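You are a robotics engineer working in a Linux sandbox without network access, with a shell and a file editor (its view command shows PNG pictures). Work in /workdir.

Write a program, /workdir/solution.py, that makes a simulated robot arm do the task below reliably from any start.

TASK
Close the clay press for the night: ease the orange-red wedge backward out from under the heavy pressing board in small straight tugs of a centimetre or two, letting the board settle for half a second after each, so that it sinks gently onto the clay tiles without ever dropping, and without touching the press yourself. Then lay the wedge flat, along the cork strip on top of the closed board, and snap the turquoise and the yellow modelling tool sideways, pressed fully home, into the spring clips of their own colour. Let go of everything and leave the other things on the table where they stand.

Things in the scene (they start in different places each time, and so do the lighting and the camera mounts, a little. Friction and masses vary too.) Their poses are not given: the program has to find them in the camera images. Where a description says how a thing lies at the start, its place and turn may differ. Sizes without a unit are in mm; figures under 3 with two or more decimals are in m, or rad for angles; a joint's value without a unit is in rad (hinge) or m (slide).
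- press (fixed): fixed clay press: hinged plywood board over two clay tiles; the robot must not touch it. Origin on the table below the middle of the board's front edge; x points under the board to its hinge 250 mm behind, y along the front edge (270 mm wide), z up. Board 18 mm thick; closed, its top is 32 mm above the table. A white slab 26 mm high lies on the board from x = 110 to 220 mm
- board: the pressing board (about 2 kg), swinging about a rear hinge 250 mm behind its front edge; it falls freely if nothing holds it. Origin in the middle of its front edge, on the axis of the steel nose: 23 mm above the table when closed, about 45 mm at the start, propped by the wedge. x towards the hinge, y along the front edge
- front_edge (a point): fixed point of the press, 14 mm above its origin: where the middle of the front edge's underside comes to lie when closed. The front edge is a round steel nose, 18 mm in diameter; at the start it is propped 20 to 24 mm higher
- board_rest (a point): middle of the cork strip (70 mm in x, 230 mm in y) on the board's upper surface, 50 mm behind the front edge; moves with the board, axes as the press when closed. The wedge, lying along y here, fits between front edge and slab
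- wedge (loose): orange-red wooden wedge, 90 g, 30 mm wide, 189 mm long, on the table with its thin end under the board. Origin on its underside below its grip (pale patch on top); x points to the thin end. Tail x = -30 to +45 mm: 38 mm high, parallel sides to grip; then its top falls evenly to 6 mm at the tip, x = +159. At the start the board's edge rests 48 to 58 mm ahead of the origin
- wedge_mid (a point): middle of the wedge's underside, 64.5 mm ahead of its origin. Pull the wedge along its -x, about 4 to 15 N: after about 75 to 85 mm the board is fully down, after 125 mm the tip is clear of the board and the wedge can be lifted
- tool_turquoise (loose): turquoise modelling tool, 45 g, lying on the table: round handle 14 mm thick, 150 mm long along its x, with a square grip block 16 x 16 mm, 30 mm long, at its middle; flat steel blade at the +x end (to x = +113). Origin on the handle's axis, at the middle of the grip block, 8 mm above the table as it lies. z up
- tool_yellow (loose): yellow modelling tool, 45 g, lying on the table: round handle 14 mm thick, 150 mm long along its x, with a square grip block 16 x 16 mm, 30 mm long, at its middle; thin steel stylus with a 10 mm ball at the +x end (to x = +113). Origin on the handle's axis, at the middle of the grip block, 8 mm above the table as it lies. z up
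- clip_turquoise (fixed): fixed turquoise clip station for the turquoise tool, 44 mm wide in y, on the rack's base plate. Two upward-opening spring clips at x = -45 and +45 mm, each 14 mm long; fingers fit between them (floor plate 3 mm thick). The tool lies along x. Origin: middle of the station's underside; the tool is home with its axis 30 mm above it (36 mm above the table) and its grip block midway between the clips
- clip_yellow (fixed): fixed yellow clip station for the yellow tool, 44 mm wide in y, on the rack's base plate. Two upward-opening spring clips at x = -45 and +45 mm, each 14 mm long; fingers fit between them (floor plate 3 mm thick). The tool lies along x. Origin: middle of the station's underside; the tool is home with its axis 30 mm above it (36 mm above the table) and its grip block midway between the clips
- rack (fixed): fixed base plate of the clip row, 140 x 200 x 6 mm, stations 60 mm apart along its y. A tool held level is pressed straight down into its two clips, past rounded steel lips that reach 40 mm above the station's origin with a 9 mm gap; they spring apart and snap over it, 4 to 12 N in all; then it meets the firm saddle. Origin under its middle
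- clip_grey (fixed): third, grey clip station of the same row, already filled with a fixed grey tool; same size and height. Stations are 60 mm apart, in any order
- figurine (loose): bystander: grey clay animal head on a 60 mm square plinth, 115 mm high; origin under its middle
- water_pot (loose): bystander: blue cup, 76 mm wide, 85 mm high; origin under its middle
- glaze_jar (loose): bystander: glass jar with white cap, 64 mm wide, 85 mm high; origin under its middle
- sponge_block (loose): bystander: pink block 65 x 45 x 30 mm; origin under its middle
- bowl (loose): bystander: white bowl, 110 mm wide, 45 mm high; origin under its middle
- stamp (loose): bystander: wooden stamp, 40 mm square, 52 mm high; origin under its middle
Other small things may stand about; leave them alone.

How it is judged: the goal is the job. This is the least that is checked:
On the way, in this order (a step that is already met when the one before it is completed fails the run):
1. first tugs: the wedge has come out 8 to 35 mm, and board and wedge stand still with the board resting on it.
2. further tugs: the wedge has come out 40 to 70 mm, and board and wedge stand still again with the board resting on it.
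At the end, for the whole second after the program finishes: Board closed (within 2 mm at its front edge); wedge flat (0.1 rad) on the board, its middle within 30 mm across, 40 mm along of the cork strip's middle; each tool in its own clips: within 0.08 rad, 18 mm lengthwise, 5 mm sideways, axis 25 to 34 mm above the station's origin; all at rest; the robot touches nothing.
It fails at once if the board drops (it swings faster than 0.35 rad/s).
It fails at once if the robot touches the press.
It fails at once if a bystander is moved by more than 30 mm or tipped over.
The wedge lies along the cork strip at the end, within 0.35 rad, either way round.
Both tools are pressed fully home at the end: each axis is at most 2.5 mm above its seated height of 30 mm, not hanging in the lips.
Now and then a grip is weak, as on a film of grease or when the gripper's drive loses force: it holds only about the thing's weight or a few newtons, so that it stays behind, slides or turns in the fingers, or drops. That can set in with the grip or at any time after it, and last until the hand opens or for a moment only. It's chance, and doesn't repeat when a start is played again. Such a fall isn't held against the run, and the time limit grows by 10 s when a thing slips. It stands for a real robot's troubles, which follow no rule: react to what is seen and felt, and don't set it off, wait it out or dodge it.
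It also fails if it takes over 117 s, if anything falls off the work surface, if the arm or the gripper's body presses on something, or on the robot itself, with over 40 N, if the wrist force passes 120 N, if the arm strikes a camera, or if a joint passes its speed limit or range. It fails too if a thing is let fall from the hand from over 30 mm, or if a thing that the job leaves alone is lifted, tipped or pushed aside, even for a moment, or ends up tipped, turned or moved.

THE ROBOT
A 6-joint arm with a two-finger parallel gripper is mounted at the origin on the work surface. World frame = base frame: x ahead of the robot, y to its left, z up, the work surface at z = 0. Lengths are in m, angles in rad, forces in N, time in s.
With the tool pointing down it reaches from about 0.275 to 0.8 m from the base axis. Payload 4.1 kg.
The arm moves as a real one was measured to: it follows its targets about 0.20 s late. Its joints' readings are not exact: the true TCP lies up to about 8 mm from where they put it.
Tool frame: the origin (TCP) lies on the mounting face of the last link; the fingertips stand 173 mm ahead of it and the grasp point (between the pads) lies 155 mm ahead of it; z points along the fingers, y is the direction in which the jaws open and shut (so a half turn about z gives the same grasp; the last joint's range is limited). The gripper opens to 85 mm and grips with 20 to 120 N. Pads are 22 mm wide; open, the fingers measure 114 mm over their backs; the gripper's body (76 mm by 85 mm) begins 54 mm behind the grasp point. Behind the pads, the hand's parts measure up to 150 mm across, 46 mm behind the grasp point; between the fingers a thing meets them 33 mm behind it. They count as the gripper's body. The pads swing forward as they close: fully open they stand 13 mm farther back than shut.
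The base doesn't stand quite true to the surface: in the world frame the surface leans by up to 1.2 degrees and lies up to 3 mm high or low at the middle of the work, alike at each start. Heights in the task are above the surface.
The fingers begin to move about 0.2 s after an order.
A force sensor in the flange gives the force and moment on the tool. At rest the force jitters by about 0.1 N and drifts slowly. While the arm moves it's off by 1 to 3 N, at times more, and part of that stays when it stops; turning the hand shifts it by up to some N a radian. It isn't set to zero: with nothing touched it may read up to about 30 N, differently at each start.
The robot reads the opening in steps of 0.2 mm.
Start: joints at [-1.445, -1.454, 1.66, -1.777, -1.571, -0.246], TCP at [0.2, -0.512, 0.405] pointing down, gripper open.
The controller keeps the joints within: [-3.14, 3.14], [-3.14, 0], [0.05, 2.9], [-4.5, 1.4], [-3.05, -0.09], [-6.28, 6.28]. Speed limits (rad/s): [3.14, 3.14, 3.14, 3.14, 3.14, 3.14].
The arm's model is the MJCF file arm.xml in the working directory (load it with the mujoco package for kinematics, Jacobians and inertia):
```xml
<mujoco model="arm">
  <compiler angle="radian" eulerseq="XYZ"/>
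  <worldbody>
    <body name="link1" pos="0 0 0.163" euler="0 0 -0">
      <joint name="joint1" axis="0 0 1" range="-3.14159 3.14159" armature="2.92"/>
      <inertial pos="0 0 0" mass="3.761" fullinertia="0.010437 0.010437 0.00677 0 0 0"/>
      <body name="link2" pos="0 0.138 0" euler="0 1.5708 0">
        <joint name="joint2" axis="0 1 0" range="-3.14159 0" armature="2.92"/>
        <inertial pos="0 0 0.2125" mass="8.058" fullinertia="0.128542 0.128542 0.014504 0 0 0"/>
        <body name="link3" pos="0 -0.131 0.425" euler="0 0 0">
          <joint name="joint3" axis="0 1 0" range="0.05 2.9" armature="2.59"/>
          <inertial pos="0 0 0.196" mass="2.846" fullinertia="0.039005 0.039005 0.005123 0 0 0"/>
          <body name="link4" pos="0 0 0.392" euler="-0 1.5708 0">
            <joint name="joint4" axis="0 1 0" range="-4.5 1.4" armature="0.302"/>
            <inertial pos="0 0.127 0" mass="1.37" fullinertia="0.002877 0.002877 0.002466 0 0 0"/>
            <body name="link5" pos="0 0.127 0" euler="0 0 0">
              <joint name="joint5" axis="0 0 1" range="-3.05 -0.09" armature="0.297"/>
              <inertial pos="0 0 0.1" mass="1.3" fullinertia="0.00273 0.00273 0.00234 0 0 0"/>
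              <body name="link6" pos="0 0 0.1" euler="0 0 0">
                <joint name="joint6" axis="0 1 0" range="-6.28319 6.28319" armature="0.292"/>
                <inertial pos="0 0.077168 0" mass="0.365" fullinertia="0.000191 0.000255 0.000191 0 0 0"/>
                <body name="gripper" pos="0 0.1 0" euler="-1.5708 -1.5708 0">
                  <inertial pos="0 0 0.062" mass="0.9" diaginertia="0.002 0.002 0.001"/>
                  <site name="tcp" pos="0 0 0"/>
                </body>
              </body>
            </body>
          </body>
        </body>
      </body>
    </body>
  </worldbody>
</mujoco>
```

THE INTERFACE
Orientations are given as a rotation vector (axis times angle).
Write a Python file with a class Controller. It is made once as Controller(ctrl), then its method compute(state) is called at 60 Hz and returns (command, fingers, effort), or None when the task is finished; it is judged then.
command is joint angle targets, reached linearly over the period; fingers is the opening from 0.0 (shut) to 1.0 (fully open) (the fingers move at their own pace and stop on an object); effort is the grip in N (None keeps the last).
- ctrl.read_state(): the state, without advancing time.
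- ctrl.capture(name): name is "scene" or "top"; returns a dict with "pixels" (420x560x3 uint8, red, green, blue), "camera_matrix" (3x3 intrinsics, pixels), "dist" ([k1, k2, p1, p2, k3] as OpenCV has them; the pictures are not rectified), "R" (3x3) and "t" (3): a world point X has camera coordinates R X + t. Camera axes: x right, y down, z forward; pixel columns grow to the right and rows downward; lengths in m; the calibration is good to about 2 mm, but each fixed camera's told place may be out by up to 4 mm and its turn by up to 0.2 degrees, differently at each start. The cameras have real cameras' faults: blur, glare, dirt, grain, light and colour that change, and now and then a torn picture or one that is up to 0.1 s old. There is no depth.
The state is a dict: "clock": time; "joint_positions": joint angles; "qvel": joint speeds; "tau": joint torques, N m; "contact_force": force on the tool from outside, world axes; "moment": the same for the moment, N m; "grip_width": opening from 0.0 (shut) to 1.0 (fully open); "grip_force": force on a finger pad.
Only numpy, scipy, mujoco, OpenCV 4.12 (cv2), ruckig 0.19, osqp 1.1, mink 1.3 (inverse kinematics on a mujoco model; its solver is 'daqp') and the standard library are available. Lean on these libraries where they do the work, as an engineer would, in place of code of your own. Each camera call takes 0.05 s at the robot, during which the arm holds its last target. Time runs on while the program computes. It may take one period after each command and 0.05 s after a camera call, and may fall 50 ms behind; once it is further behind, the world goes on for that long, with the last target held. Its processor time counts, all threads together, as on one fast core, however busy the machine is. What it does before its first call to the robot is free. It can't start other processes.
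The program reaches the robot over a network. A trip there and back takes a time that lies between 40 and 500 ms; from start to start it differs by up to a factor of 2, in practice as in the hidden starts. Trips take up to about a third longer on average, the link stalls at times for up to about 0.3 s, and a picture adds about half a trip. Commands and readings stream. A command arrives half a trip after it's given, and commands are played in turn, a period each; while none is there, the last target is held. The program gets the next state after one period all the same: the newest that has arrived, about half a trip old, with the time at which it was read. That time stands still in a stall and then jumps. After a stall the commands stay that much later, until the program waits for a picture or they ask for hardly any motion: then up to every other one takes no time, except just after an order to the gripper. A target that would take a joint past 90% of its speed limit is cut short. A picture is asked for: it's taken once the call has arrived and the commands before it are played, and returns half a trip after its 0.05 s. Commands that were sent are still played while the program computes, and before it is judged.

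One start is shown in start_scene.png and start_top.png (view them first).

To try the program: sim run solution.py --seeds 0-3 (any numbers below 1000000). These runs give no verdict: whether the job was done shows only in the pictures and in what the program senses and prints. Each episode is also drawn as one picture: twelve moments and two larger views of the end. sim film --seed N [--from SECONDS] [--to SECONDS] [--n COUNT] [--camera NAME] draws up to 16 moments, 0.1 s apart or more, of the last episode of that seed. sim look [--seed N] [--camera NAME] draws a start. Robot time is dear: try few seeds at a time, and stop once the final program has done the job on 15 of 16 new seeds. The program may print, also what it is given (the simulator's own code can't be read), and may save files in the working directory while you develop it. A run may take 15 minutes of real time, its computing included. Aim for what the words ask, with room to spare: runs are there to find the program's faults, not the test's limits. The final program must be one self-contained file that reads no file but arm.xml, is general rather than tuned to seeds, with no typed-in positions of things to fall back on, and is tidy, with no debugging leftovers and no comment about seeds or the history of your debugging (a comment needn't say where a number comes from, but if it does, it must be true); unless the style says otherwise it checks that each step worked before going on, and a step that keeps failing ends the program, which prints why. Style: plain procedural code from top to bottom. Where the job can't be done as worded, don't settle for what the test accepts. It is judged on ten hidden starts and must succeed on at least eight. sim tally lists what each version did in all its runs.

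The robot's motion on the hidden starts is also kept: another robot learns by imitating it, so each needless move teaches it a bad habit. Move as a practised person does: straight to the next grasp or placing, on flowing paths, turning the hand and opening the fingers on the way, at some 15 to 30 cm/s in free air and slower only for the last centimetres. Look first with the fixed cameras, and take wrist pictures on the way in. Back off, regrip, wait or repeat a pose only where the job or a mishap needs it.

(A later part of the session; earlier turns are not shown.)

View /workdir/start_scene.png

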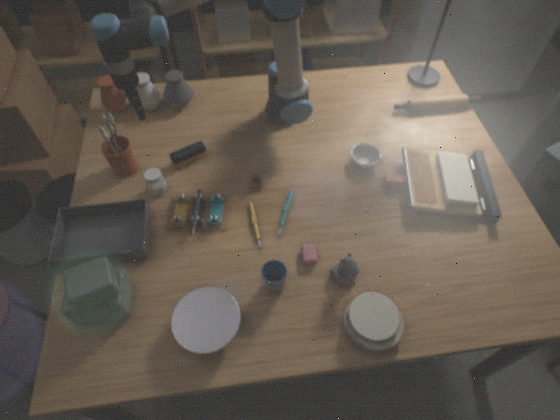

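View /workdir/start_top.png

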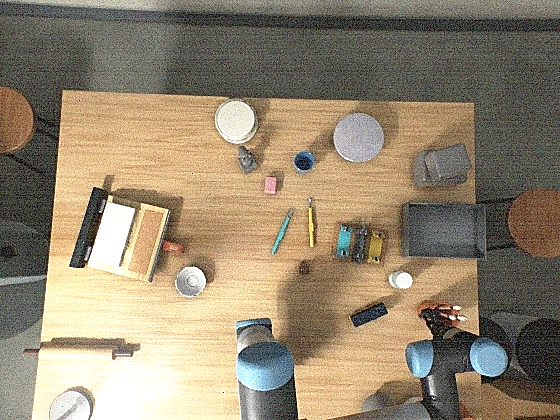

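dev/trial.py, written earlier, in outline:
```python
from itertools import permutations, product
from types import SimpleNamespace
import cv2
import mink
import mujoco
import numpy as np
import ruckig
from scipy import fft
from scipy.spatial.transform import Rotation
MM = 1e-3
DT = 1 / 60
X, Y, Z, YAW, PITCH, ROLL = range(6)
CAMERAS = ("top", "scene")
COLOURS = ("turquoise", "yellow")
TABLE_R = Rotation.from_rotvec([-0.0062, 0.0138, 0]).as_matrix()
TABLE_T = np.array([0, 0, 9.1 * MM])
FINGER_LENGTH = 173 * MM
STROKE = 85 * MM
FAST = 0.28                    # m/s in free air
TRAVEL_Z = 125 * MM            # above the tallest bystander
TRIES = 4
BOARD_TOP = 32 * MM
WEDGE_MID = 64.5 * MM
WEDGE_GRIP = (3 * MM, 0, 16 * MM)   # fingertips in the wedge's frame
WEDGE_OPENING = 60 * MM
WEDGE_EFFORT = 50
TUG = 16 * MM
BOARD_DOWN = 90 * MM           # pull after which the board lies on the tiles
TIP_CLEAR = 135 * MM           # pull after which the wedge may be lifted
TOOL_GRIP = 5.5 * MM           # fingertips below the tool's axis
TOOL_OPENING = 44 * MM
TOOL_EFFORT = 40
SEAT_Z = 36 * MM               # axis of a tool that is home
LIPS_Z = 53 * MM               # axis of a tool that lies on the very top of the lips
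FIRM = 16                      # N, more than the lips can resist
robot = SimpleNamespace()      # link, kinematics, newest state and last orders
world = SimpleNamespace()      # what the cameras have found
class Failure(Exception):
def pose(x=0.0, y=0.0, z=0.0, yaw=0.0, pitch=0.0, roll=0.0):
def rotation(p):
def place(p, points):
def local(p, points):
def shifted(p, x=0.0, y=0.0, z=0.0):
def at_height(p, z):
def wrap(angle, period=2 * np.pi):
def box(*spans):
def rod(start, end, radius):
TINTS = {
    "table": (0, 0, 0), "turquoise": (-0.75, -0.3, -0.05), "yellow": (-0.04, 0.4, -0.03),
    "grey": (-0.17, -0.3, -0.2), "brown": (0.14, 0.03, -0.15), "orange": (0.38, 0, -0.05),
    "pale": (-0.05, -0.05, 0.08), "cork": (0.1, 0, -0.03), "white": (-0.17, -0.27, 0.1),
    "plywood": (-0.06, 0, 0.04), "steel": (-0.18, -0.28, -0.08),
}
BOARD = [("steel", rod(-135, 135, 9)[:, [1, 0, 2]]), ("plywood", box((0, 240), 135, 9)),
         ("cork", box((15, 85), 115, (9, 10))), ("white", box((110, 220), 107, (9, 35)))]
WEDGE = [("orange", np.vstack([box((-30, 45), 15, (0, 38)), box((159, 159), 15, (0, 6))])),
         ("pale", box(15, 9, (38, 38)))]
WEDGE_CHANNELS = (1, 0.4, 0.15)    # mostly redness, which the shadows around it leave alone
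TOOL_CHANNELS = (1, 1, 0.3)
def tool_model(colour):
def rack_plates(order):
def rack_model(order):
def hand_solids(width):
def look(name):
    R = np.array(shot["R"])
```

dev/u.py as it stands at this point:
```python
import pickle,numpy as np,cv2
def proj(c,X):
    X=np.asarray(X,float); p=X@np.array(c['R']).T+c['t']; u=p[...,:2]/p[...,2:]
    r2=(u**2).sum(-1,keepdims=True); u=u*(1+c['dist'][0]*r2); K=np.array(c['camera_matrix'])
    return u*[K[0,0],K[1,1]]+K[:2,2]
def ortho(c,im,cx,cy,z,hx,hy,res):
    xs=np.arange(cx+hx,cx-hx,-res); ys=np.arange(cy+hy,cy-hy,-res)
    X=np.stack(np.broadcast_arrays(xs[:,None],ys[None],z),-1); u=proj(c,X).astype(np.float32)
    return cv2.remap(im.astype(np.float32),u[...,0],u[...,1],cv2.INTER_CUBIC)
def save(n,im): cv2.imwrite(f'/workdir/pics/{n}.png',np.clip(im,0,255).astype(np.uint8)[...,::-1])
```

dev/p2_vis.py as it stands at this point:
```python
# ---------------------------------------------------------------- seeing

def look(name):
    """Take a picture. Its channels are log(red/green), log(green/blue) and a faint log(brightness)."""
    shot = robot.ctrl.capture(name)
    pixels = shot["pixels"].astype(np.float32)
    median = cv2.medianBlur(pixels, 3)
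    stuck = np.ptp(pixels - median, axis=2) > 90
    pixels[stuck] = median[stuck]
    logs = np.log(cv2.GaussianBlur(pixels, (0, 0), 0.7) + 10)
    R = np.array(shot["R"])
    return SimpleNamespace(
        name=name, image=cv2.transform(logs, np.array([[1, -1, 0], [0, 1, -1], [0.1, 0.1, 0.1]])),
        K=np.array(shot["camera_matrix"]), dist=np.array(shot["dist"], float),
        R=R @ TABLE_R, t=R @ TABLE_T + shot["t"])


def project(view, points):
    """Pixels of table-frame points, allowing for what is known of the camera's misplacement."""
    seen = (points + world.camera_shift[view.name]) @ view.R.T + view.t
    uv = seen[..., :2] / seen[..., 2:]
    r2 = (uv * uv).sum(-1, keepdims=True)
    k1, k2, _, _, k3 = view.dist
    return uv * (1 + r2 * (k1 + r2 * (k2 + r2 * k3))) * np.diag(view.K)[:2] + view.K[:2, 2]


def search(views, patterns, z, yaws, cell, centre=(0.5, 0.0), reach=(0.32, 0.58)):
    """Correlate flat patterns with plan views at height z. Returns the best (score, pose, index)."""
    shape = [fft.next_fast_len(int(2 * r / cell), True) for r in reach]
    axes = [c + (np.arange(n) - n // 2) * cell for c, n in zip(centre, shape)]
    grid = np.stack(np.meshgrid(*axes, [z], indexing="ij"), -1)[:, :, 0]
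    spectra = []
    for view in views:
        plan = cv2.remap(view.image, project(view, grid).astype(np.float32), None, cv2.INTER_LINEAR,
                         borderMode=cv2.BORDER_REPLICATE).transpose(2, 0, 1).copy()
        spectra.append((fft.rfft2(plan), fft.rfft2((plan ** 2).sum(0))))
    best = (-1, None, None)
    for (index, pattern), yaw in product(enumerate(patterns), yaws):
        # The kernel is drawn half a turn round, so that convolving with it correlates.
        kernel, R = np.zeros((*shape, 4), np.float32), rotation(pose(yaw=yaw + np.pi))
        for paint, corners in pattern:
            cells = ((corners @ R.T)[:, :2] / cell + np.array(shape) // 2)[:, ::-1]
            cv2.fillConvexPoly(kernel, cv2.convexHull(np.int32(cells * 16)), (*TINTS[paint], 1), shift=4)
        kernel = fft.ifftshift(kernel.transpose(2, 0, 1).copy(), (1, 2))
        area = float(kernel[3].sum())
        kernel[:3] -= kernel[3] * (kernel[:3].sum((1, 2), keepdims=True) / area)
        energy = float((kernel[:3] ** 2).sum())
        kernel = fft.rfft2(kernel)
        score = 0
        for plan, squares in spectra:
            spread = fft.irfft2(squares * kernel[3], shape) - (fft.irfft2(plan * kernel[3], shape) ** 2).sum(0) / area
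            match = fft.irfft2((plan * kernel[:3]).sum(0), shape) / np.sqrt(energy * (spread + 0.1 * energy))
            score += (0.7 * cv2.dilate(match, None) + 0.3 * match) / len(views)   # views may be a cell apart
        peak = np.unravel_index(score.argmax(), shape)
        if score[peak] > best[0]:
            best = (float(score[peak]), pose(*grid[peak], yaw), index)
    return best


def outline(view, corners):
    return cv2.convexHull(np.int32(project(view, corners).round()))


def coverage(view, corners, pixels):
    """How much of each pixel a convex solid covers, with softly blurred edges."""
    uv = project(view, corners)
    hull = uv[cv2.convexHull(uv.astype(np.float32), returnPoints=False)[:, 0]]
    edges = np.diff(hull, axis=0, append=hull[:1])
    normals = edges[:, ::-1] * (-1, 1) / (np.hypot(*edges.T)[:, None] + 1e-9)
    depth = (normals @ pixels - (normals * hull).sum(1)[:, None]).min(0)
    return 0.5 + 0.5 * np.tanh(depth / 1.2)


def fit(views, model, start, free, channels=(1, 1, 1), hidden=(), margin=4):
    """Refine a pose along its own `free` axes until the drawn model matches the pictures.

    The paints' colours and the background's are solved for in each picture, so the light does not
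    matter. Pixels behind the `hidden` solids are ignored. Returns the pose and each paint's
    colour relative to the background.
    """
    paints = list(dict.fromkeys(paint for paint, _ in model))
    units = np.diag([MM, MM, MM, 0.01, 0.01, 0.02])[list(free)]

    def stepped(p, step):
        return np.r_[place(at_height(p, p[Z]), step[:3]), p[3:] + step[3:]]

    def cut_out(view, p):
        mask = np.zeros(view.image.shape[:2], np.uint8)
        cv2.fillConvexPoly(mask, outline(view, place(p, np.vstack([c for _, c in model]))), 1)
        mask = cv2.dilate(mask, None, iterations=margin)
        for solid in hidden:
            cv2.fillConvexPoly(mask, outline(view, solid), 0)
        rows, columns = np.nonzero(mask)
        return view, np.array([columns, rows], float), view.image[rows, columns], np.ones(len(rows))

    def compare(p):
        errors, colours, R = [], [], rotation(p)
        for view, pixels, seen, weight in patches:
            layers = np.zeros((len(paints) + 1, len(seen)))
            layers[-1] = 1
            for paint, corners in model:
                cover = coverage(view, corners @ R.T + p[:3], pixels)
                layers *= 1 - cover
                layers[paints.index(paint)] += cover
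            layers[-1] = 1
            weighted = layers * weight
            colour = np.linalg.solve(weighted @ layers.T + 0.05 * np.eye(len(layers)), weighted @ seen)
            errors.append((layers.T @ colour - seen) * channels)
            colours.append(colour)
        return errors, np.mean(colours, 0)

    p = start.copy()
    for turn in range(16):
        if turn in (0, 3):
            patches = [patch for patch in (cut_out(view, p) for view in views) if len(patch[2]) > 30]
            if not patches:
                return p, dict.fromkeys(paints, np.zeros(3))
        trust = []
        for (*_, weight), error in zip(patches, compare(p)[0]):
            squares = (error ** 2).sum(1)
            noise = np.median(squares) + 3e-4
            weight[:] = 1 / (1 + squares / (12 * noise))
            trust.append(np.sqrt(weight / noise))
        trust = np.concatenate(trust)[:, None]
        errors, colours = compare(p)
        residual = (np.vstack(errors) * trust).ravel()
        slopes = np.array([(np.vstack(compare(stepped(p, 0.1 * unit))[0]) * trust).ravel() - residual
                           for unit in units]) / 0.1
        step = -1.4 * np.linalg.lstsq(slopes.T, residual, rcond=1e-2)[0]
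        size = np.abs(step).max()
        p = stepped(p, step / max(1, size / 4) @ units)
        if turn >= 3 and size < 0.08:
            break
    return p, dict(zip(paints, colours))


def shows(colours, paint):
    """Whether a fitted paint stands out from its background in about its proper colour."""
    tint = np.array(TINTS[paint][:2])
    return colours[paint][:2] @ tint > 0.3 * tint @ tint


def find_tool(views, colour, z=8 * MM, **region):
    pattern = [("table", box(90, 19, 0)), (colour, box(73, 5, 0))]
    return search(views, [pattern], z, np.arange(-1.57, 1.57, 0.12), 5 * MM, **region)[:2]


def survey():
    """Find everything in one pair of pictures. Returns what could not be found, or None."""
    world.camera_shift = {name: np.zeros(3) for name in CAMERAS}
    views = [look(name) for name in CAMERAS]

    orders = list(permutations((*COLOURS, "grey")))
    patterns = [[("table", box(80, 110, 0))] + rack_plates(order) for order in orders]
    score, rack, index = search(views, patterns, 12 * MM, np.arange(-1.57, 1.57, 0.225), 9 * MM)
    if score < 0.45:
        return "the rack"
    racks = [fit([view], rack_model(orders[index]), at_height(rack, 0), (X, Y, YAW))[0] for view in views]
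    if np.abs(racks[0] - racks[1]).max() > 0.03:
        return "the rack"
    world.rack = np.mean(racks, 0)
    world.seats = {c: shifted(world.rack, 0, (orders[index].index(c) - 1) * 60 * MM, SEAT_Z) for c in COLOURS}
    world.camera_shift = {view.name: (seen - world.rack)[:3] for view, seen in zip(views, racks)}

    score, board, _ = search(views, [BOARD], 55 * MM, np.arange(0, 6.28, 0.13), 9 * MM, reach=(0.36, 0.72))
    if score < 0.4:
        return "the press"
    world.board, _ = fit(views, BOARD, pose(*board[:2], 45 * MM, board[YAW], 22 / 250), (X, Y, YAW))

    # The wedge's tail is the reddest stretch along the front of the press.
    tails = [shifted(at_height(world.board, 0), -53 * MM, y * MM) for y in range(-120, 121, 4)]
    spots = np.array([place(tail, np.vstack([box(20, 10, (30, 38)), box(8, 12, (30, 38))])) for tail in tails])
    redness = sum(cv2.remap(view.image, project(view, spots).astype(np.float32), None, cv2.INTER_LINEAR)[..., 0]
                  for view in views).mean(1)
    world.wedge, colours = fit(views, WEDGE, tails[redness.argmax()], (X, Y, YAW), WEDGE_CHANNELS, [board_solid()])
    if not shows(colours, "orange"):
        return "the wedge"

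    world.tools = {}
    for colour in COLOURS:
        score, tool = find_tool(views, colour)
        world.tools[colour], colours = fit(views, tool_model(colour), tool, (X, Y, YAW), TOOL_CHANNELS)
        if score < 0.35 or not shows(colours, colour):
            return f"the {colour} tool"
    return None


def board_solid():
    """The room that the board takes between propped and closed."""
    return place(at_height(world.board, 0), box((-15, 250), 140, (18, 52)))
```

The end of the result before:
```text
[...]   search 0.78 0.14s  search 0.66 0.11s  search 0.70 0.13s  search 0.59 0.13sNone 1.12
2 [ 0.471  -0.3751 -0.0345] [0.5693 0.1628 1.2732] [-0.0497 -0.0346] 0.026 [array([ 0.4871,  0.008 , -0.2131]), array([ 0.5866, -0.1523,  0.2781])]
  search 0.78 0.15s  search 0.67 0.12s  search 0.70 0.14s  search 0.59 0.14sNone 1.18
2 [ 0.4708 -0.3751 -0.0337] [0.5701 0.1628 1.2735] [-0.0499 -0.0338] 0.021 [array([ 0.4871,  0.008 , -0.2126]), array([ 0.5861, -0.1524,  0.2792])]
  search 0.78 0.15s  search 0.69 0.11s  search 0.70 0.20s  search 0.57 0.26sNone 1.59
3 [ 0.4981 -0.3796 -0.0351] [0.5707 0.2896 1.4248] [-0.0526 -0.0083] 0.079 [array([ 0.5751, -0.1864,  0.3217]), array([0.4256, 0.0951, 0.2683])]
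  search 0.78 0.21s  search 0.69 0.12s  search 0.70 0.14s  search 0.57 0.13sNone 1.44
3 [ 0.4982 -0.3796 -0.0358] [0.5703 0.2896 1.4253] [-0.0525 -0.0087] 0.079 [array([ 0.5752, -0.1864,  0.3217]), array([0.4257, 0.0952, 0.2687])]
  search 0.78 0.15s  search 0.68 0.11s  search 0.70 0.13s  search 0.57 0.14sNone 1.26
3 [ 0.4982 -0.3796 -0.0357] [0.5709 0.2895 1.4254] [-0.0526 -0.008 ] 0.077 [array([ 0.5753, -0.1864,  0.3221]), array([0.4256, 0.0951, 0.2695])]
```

```bash
cd /workdir; time sim run dev/trial.py --seeds 0-1
```

```text
seed 0: ran (32.49 s, 0.77 s of it while the program computed)
  peaks (forces smoothed over 0.04 s; joint_speed as a share of its limit): {'wrist_N': 13.15, 'joint_speed': 0.63}
  printed:
    None {'camera_shift': {'top': array([0.0031, 0.0005, 0.    ]), 'scene': array([-0.0031, -0.0005,  0.    ])}, 'rack': array([ 0.5578, -0.2316,  0.    ,  0.1744,  0.    ,  0.    ]), 'seats': {'turquoise': array([ 0.5682, -0.2907,  0.036 ,  0.1744,  0.    ,  0.    ]), 'yellow': array([ 0.5578, -0.2316,  0.036 ,  0.1744,  0.    ,  0.    ])}, 'board': array([0.4856, 0.3021, 0.045 , 1.2597, 0.088 , 0.    ]), 'wedge': array([0.4632, 0.2608, 0.    , 1.3361, 0.    , 0.    ]), 'tools': {'turquoise': array([ 0.5507, -0.0275,  0.008 ,  0.1162,  0.    ,  0.    ]), 'yellow': array([0.4313, 0.0077, 0.008 , 0.2679, 0.    , 0.    ])}}
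    0.00 surveyed
    5.84 at wedge
    True 0.02920257611241218
    6.45 gripped
    8.08 tug
    9.43 tug
    10.78 tug
    12.08 tug
    13.45 tug
    14.77 tug
    16.83 lifted
    19.42 over
    21.65 down
    [-0.     -0.      0.0018  6.2832 -0.0001  0.0001]
    25.97 at tool
    True 0.014763524590163935
    26.77 gripped
    30.52 hover
    log data/r_674038.pkl
seed 1: ran (31.35 s, 0.4 s of it while the program computed)
  peaks (forces smoothed over 0.04 s; joint_speed as a share of its limit): {'wrist_N': 12.19, 'joint_speed': 0.6}
  printed:
    None {'camera_shift': {'top': array([-0.0054,  0.0036,  0.    ]), 'scene': array([ 0.0054, -0.0036,  0.    ])}, 'rack': array([ 0.544 , -0.3731,  0.    , -0.0848,  0.    ,  0.    ]), 'seats': {'turquoise': array([ 0.544 , -0.3731,  0.036 , -0.0848,  0.    ,  0.    ]), 'yellow': array([ 0.5491, -0.3133,  0.036 , -0.0848,  0.    ,  0.    ])}, 'board': array([0.6163, 0.2428, 0.045 , 1.5283, 0.088 , 0.    ]), 'wedge': array([0.582 , 0.1895, 0.    , 1.561 , 0.    , 0.    ]), 'tools': {'turquoise': array([ 0.4469, -0.1645,  0.008 ,  0.251 ,  0.    ,  0.    ]), 'yellow': array([0.429 , 0.0825, 0.008 , 0.1034, 0.    , 0.    ])}}
    0.00 surveyed
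    5.35 at wedge
    True 0.02887810304449649
    5.94 gripped
    7.54 tug
    8.84 tug
    10.14 tug
    11.48 tug
    12.78 tug
    14.07 tug
    16.17 lifted
    18.73 over
    20.93 down
    [ 0.      0.      0.002   6.2832  0.0002 -0.    ]
    24.67 at tool
    True 0.014763524590163935
    25.25 gripped
    29.40 hover
    log data/r_468234.pkl
seed 0 drawn, picture: /workdir/pics/film_8_0.png
seed 1 drawn, picture: /workdir/pics/film_8_1.png
2 run

real	1m26.379s
user	0m0.048s
sys	0m0.020s
```

```bash
cd /workdir; python -c "import matplotlib; print('mpl')"; cat > dev/plot.py <<'E'
import pickle,sys,numpy as np,cv2
def plot(f,t0=0,t1=999,W=1800):
    L,P,M,w=pickle.load(open(f'data/r_{f}.pkl','rb'))[:4]; t=L[:,0]; k=(t>=t0)&(t<=t1); a,b=t[k][0],t[k][-1]
    out=[]
    for name,Y in [('z mm (tgt,act), width',L[:,[3,7,15]]*1e3),('F',L[:,9:12]-L[k][:10,9:12].mean(0)),('M',L[:,12:15]-L[k][:10,12:15].mean(0)),('grip',L[:,16:17])]:
        H=120 if name=='grip' else 330
        im=np.full((H,W,3),255,np.uint8); lo,hi=Y[k].min(),Y[k].max()+1e-6; fx=lambda x:60+(x-a)/(b-a)*(W-70); fy=lambda y:H-15-(y-lo)/(hi-lo)*(H-30)
        for v in np.linspace(lo,hi,7): cv2.line(im,(60,int(fy(v))),(W,int(fy(v))),(225,)*3); cv2.putText(im,'%.2f'%v,(0,int(fy(v))),0,.45,(0,0,0))
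        for s in range(int(a)+1,int(b)+1): cv2.line(im,(int(fx(s)),0),(int(fx(s)),H),(225,)*3); cv2.putText(im,str(s),(int(fx(s)),H-2),0,.4,(0,0,0))
        for y,c in zip(Y[k].T,[(0,0,255),(0,160,0),(255,0,0)]): cv2.polylines(im,[np.int32(np.c_[fx(t[k]),fy(y)])],False,c,1,cv2.LINE_AA)
        cv2.putText(im,name,(70,14),0,.5,(0,0,0)); out.append(im)
    return np.vstack(out)
if __name__=='__main__': cv2.imwrite('pics/p.png',plot(sys.argv[1],*map(float,sys.argv[2:])))
E
python dev/plot.py 674038
cat > dev/t3.py <<'E'
from trial import *
from u import save
def view_of(pic):
    robot.ctrl=SimpleNamespace(capture=lambda n:pic[1]); return look(pic[0])
def crop(v,raw,centre,solids,half=36,S=360):
    c=project(v,centre).round().astype(int)-half
    im=cv2.resize(raw[c[1]:c[1]+2*half,c[0]:c[0]+2*half],(S,S),interpolation=cv2.INTER_CUBIC); k=S/2/half
    if v.name=='scene': im=cv2.convertScaleAbs(im,alpha=1.4)
    for q in solids: cv2.polylines(im,[cv2.convexHull(np.int32(((project(v,q)-c+.5)*k-.5)*16))],True,(0,0,255),1,cv2.LINE_AA,4)
    return im
def sheet(ims,n,name='f'):
    while len(ims)%n: ims.append(ims[0]*0)
    save(name,np.vstack([np.hstack(ims[i:i+n]) for i in range(0,len(ims),n)]))
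def load(f):
    L,P,M,w=pickle.load(open(f'data/r_{f}.pkl','rb'))[:4]; vars(world).update(w); return L,P,M
if __name__=='__main__':
  ims=[]
  for f in (674038,468234):
    L,P,M=load(f)
    for i in (2,3,7,10,11,14,16,17,18,19):
        p=P[i]; v=view_of(p); ims.append(crop(v,p[1]['pixels'],p[2][:3],[place(p[2],box(11,(p[4]*500,p[4]*500+7),(0,38))*(1,s,1)) for s in(-1,1)]))
  sheet(ims,5)
E
python dev/t3.py
```

View /workdir/pics/p.png

View /workdir/pics/f.png

```text
Traceback (most recent call last):
  File "<string>", line 1, in <module>
    import matplotlib; print('mpl')
    ^^^^^^^^^^^^^^^^^
ModuleNotFoundError: No module named 'matplotlib'
```

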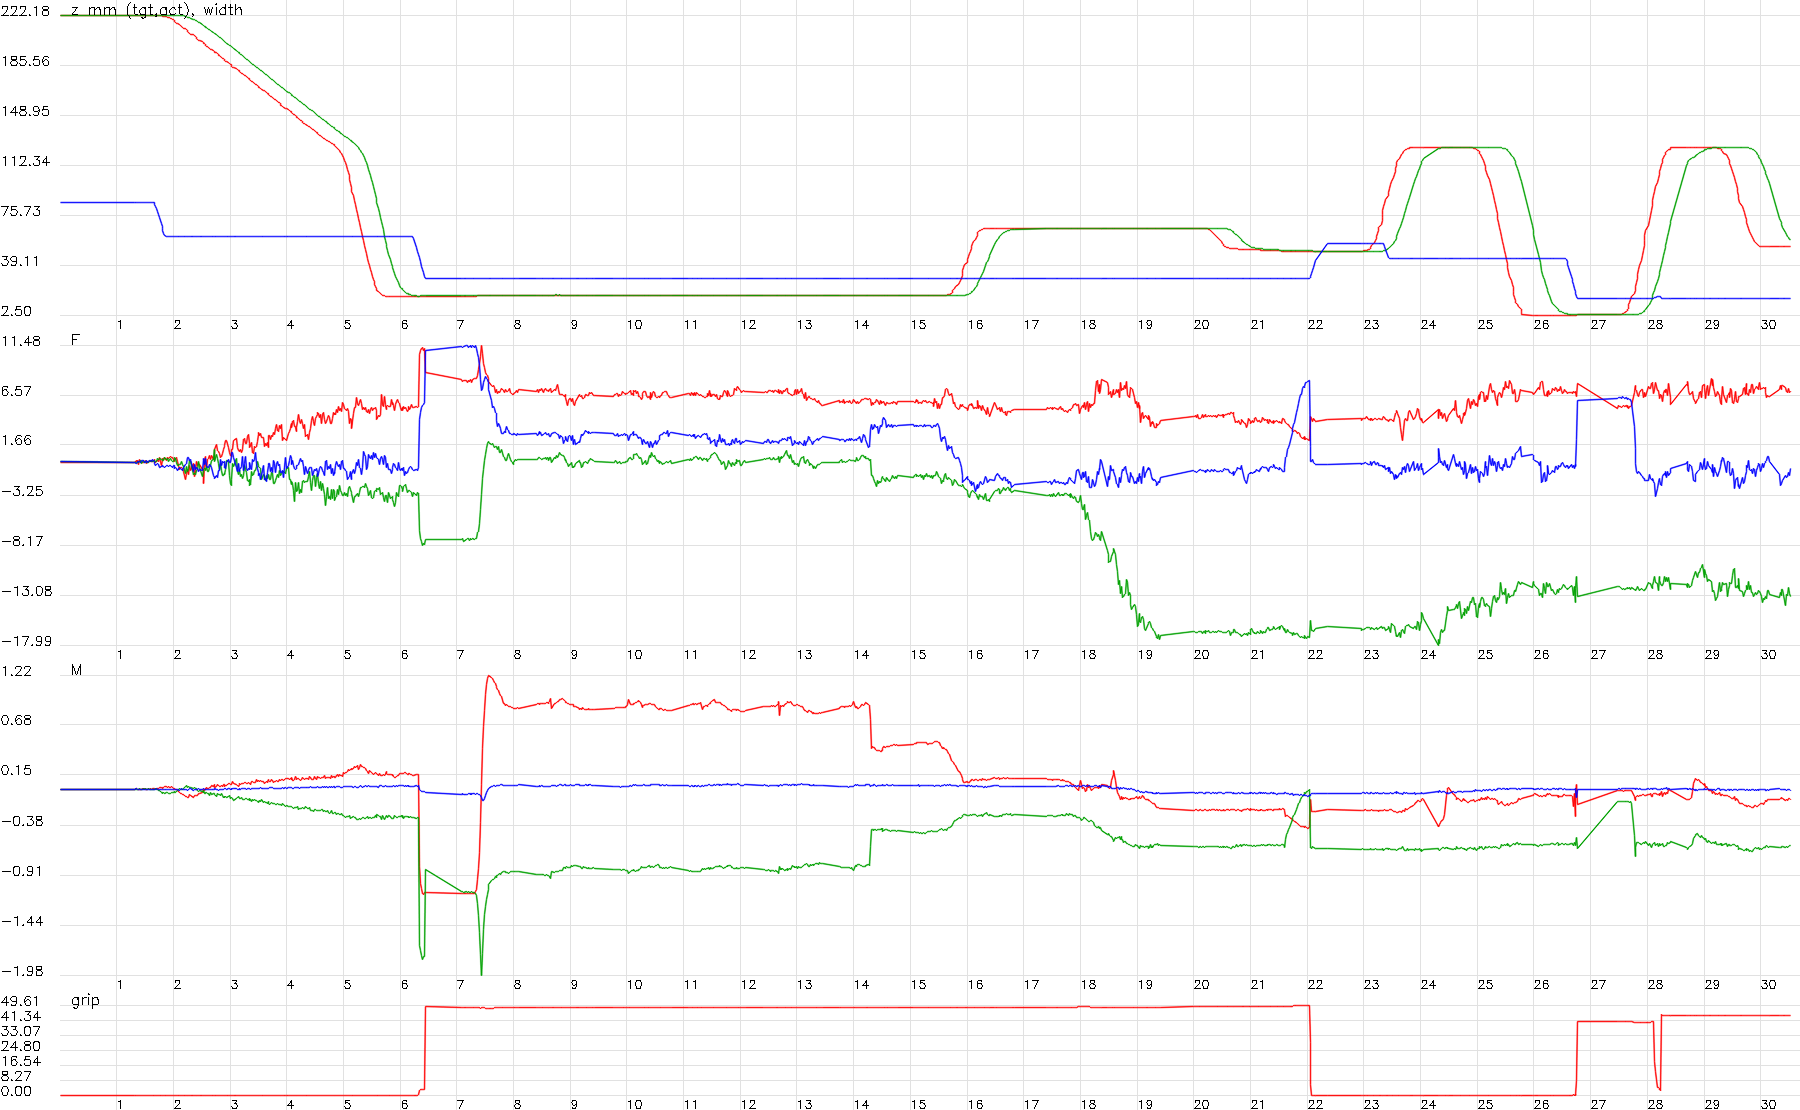

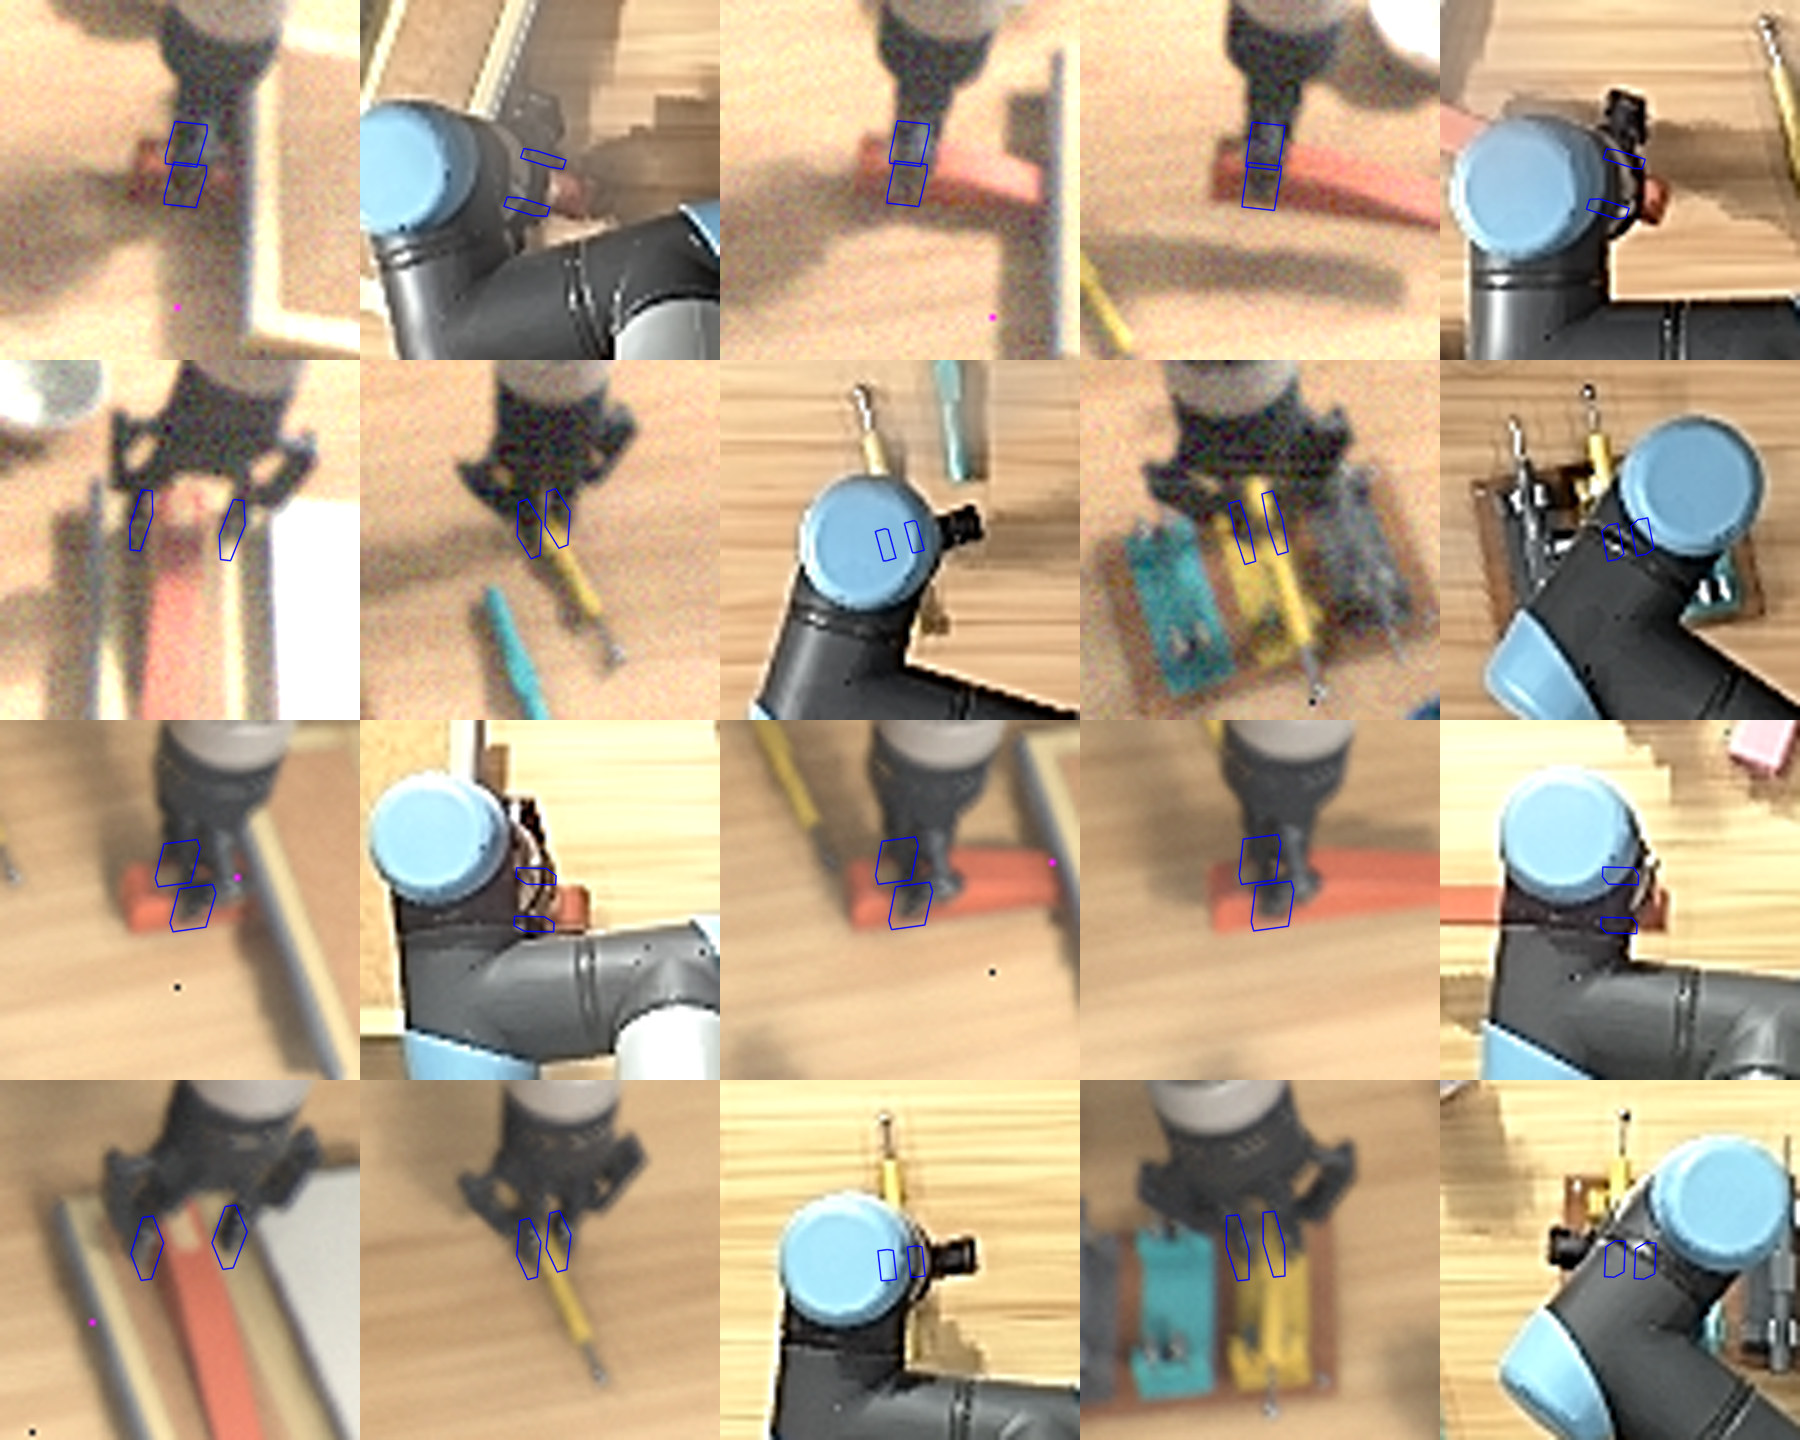

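```bash
cd /workdir; python - <<'E'
s=open('dev/p2_vis.py').read()
s=s.replace("hidden=(), margin=4):","hidden=(), margin=4, cluttered=False):")
s=s.replace("""Pixels behind the `hidden` solids are ignored. Returns the pose and each paint's
    colour relative to the background.""","""Pixels behind the `hidden` solids are ignored. A `cluttered` background is taken from
    the first pictures. Returns the pose and each paint's colour relative to the background.""")
s=s.replace("""        return view, np.array([columns, rows], float), view.image[rows, columns], np.ones(len(rows))
""","""        behind = world.backdrop[view.name][rows, columns] if cluttered else 0
        return view, np.array([columns, rows], float), view.image[rows, columns], behind, np.ones(len(rows))
""")
s=s.replace("for view, pixels, seen, weight in patches:","for view, pixels, seen, behind, weight in patches:")
s=s.replace("""            layers[-1] = 1
            weighted""","""            seen = seen - layers[-1][:, None] * behind
            layers[-1] = 1
            weighted""")
s=s.replace("""for name in CAMERAS]

    orders""","""for name in CAMERAS]
    world.backdrop = {view.name: view.image for view in views}

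    orders""")
open('dev/p2_vis.py','w').write(s)
E
cat dev/p1_head.py dev/p2_vis.py dev/p3_move.py dev/p4_trial.py dev/p5_tail.py dev/p6_dbg.py > dev/trial.py
cat > dev/t4.py <<'E'
from t3 import *
def hand_model():
    m=[("steel",rod(168,225,38)[:,::-1]),("black",rod(125,168,38)[:,::-1]),("black",box(20,36,(85,130)))]
    for s in(-1,1):
        m+=[("black",box(11,(8,15),(0,40))*(1,s,1)),("black",np.vstack([box(13,(8,22),(40,40)),box(18,(5,30),(95,95))])*(1,s,1)),
            ("black",np.vstack([box(7,(15,28),(40,40)),box(7,(56,56),(62,62)),box(7,(30,60),(100,108))])*(1,s,1))]
    return m
ims=[]
for f in (674038,468234):
    L,P,M=load(f); world.backdrop={p[0]:view_of(p).image for p in P[:2]}
    w=world.wedge.copy(); w[YAW]=world.board[YAW]
    for i,o in zip((2,4,5,6,7,8,9),range(0,100,16)):
        p=P[i]; v=view_of(p); hid=[board_solid()]+[place(p[2],s) for s in hand_solids(.03)]
        t=[local(w,fit([v],WEDGE,shifted(w,(-o+d)*MM),(X,Y),WEDGE_CHANNELS,hid,6)[0][:3])[:2]*1e3 for d in(0,-16,16)]
        print(o,np.round(t,1).tolist())
    p=P[10]; e=shifted(w,-.135,0,.05)
    print('lift',fit([view_of(p)],WEDGE,e,(X,Z,PITCH),WEDGE_CHANNELS,[place(p[2],s) for s in hand_solids(.03)],6)[0]-e)
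    for i in(16,18):
        p=P[i]; v=view_of(p); m=hand_model()
        h,c=fit([v],m,p[2],(X,Y),(.5,.5,1),cluttered=True); print('hand',(h-p[2])*1e3,p[2])
        ims+=[crop(v,p[1]['pixels'],p[2][:3]+[0,0,.08],s,S=450) for s in([],[place(h,q) for _,q in m])]
    for i in(16,17):
        p=P[i]; e=shifted(p[2],0,0,TOOL_GRIP)
        print('tool',(fit([view_of(p)],tool_model('yellow'),e,(X,Y),TOOL_CHANNELS,[place(p[2],s) for s in hand_solids(.016)])[0]-e)*1e3)
sheet(ims,4)
E
python dev/t4.py
```

View /workdir/pics/f.png

```text
0 [[0.2, 6.0], [0.3, 6.0], [0.0, 5.7]]
16 [[-13.6, 15.1], [-13.5, 15.2], [-13.8, 15.0]]
32 [[-32.2, 11.3], [-32.2, 11.4], [-32.3, 11.3]]
48 [[-48.9, 9.7], [-48.9, 9.7], [-49.0, 9.7]]
64 [[-64.3, 7.9], [-64.3, 7.9], [-64.3, 7.9]]
80 [[-80.8, 7.5], [-80.9, 7.5], [-80.9, 7.5]]
96 [[-95.2, 6.2], [-95.2, 6.2], [-95.2, 6.2]]
lift [-0.0003 -0.0009  0.0098  0.      0.0456  0.    ]
hand [-12.3041   3.7617   0.       0.       0.       0.    ] [ 0.4313  0.0077  0.0025 -2.8737  0.      0.    ]
hand [-13.5803   1.0545   0.       0.       0.       0.    ] [ 0.5578 -0.2316  0.0525 -2.9672  0.      0.    ]
tool [-2.3288  2.1547  0.      0.      0.      0.    ]
tool [ 6.8528 -5.9076  0.      0.      0.      0.    ]
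0 [[0.3, 5.5], [0.2, 5.5], [0.3, 5.5]]
16 [[-13.7, 6.4], [-13.8, 6.4], [-13.7, 6.4]]
32 [[-28.0, 6.4], [-28.0, 6.4], [-27.9, 6.4]]
48 [[-43.4, 6.4], [-43.7, 6.3], [-43.4, 6.4]]
64 [[-59.8, 6.0], [-59.8, 6.0], [-59.8, 6.0]]
80 [[-76.5, 6.0], [-76.5, 6.0], [-76.5, 5.9]]
96 [[-93.2, 5.6], [-93.3, 5.6], [-93.2, 5.6]]
lift [-0.     -0.0004  0.0082  0.      0.0297  0.    ]
hand [-9.0914  3.1138  0.      0.      0.      0.    ] [ 0.429   0.0825  0.0025 -3.0382 -0.     -0.    ]
hand [-8.3537  4.2983  0.      0.      0.      0.    ] [ 0.5491 -0.3133  0.0525 -3.2264 -0.     -0.    ]
tool [-5.5175  2.0747  0.      0.      0.      0.    ]
tool [ 3.0183 -6.6376  0.      0.      0.      0.    ]
```

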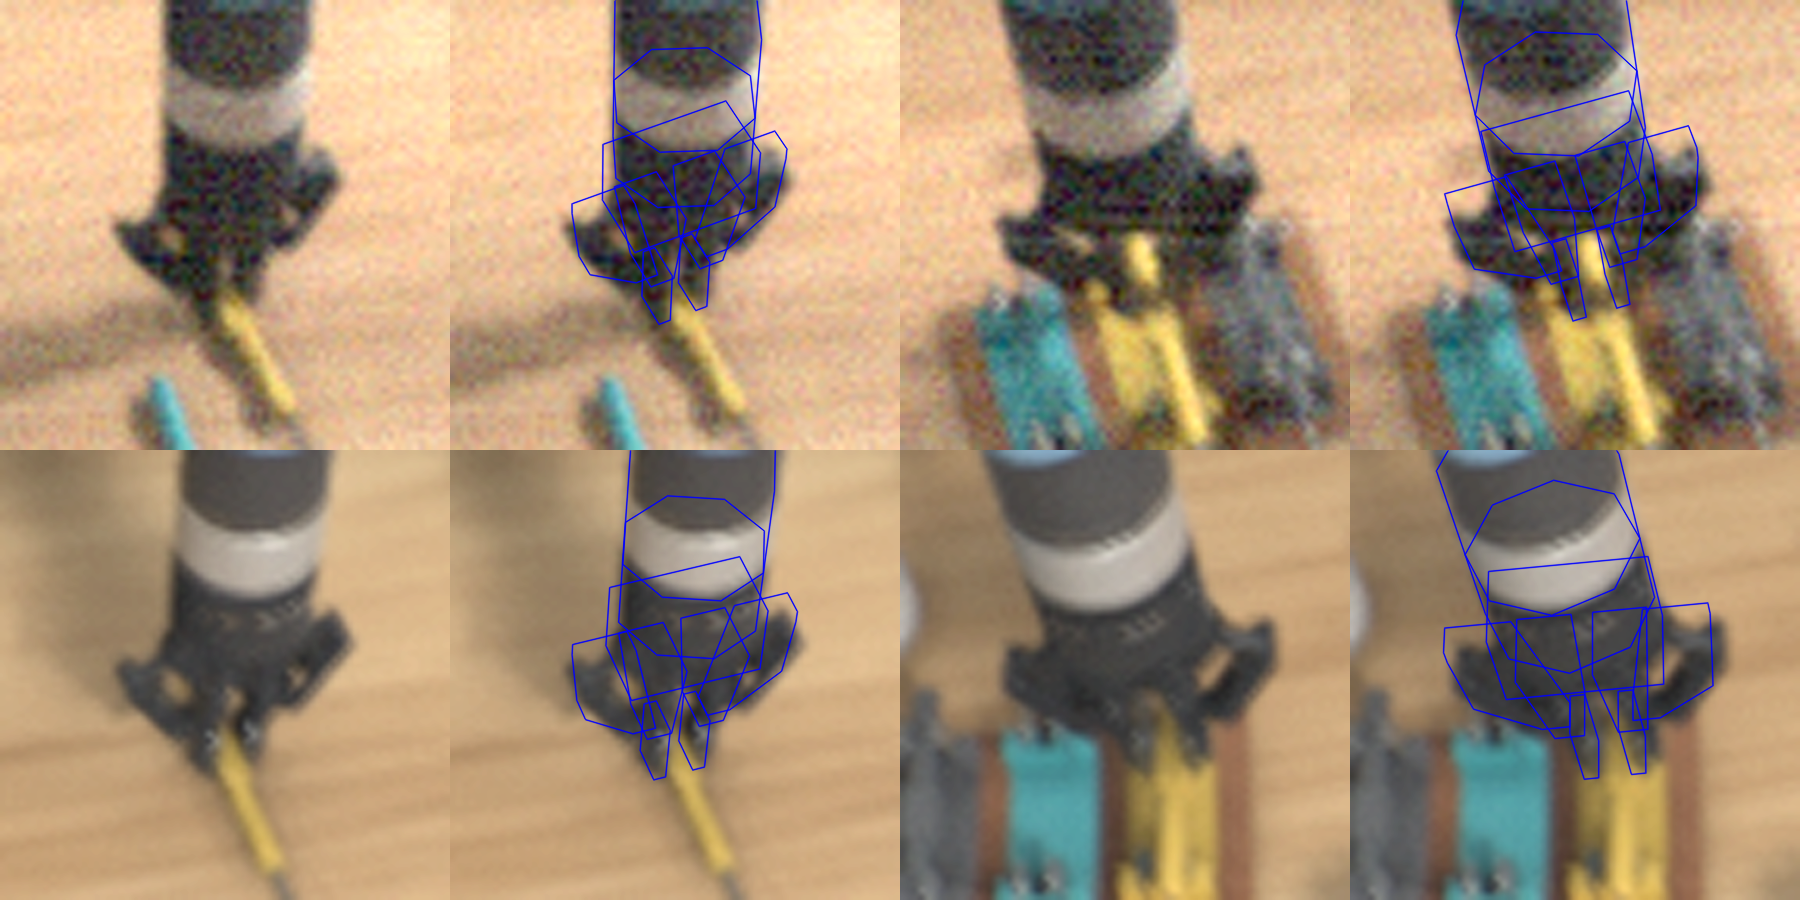

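```bash
cd /workdir; cat > dev/t5.py <<'E'
from t3 import *
from scipy.optimize import least_squares
for s in range(4):
    d=pickle.load(open(f'data/s{s}.pkl','rb'))
    for n in d:
        I=np.array([cv2.GaussianBlur(x['pixels'].mean(2),(0,0),1) for x in d[n]]); I/=I.mean(2,keepdims=True)/100; m=np.median(I,0)
        print(s,n,np.abs(I-m).mean(2).max(1).round(1))
def hm(a):
    m=[("black",box(a[0],a[1],(a[2],125))),("black",rod(a[3],150,38)[:,::-1]),("ring",rod(a[4],a[5],38)[:,::-1]),("wrist",rod(a[5],215,39)[:,::-1])]
    for s in(-1,1):
        m=[("black",q*(1,s,1)) for q in [box(11,(8,a[6]),(0,40)),
           np.vstack([box(a[7],(a[8],a[9]),(40,40)),box(a[7],(a[8]-5,a[9]-5),(95,95))]),
           np.vstack([box(a[10],(18,a[11]),(a[12],a[12])),box(a[10],(a[13],a[14]),(a[15],a[15]))]),
           box(a[10],(30,a[14]),(a[16],a[17]))]]+m
    return m
D=[]
for f in (674038,468234):
    L,P,M=load(f); b=view_of(P[1]).image
    for i in(16,18):
        p=P[i]; v=view_of(p); m=np.zeros((420,560),np.uint8)
        cv2.fillConvexPoly(m,outline(v,place(p[2],np.vstack([box(15,28,(0,0)),box(25,80,(60,110)),box(0,52,(200,200))]))),1); r,c=np.nonzero(m)
        D.append((dict(world.camera_shift),p,v,np.array([c,r],float),v.image[r,c],b[r,c]))
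a0=np.array([28,38,85,120,150,175,16,17,10,26,8,42,42,48,62,88,85,98.])
def res(x):
    out=[(x[:18]-a0)*.01]
    for k,(cs,p,v,px,seen,b) in enumerate(D):
        world.camera_shift=cs; h=p[2]+pose(*x[18+2*k:20+2*k],0,x[26]); names=['black','ring','wrist','y']; A=np.zeros((5,len(seen))); A[-1]=1
        for n,q in hm(x)+[('y',rod(0,75,7)+(0,0,0))]:
            if n=='y': q=q*(-1,1,1)+(0,0,.0055)
            c=coverage(v,place(h,q),px); A*=1-c; A[names.index(n)]+=c
        s=seen-A[-1][:,None]*b; A[-1]=1; out.append(((A.T@np.linalg.lstsq(A.T,s)[0]-s)*(1,1,.6)).ravel())
    return np.concatenate(out)
r=least_squares(res,np.r_[a0,[-.004,.002]*4,0],x_scale=np.r_[np.ones(18),np.ones(8)*1e-3,.01],diff_step=None,loss='soft_l1',f_scale=.06,max_nfev=40)
print(r.x[:18].round(1),r.x[18:]*1e3); ims=[]
for k,(cs,p,v,*_) in enumerate(D):
    world.camera_shift=cs; h=p[2]+pose(*r.x[18+2*k:20+2*k],0,r.x[26]); ims.append(crop(v,p[1]['pixels'],p[2][:3]+[0,0,.08],[place(h,q) for _,q in hm(r.x)],S=450))
sheet(ims,4)
E
python dev/t5.py
```

View /workdir/pics/f.png

```text
0 top [0.1 0.5 0.9 0.1 0.1]
0 scene [1.6 2.4 1.6 1.4 3. ]
1 top [0.2 0.3 0.2 0.8 0.2]
1 scene [0.3 0.3 0.3 0.3 0.3]
2 top [2.3 4.4 3.1 3.2 2.5]
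2 scene [0.3 0.3 0.3 0.3 0.3]
3 top [1.4 1.1 1.  0.7 1.2]
3 scene [0.4 0.4 0.4 0.5 0.3]
[  6.5  30.6  83.5  96.9 121.3 164.   18.5  21.   15.9  17.5   8.6  37.7  33.9  53.3  60.9  72.6  83.   83. ] [-16.3964   5.0239 -15.878    2.9049 -15.5437   6.2305 -12.3055   5.5096  -1.2417]
```

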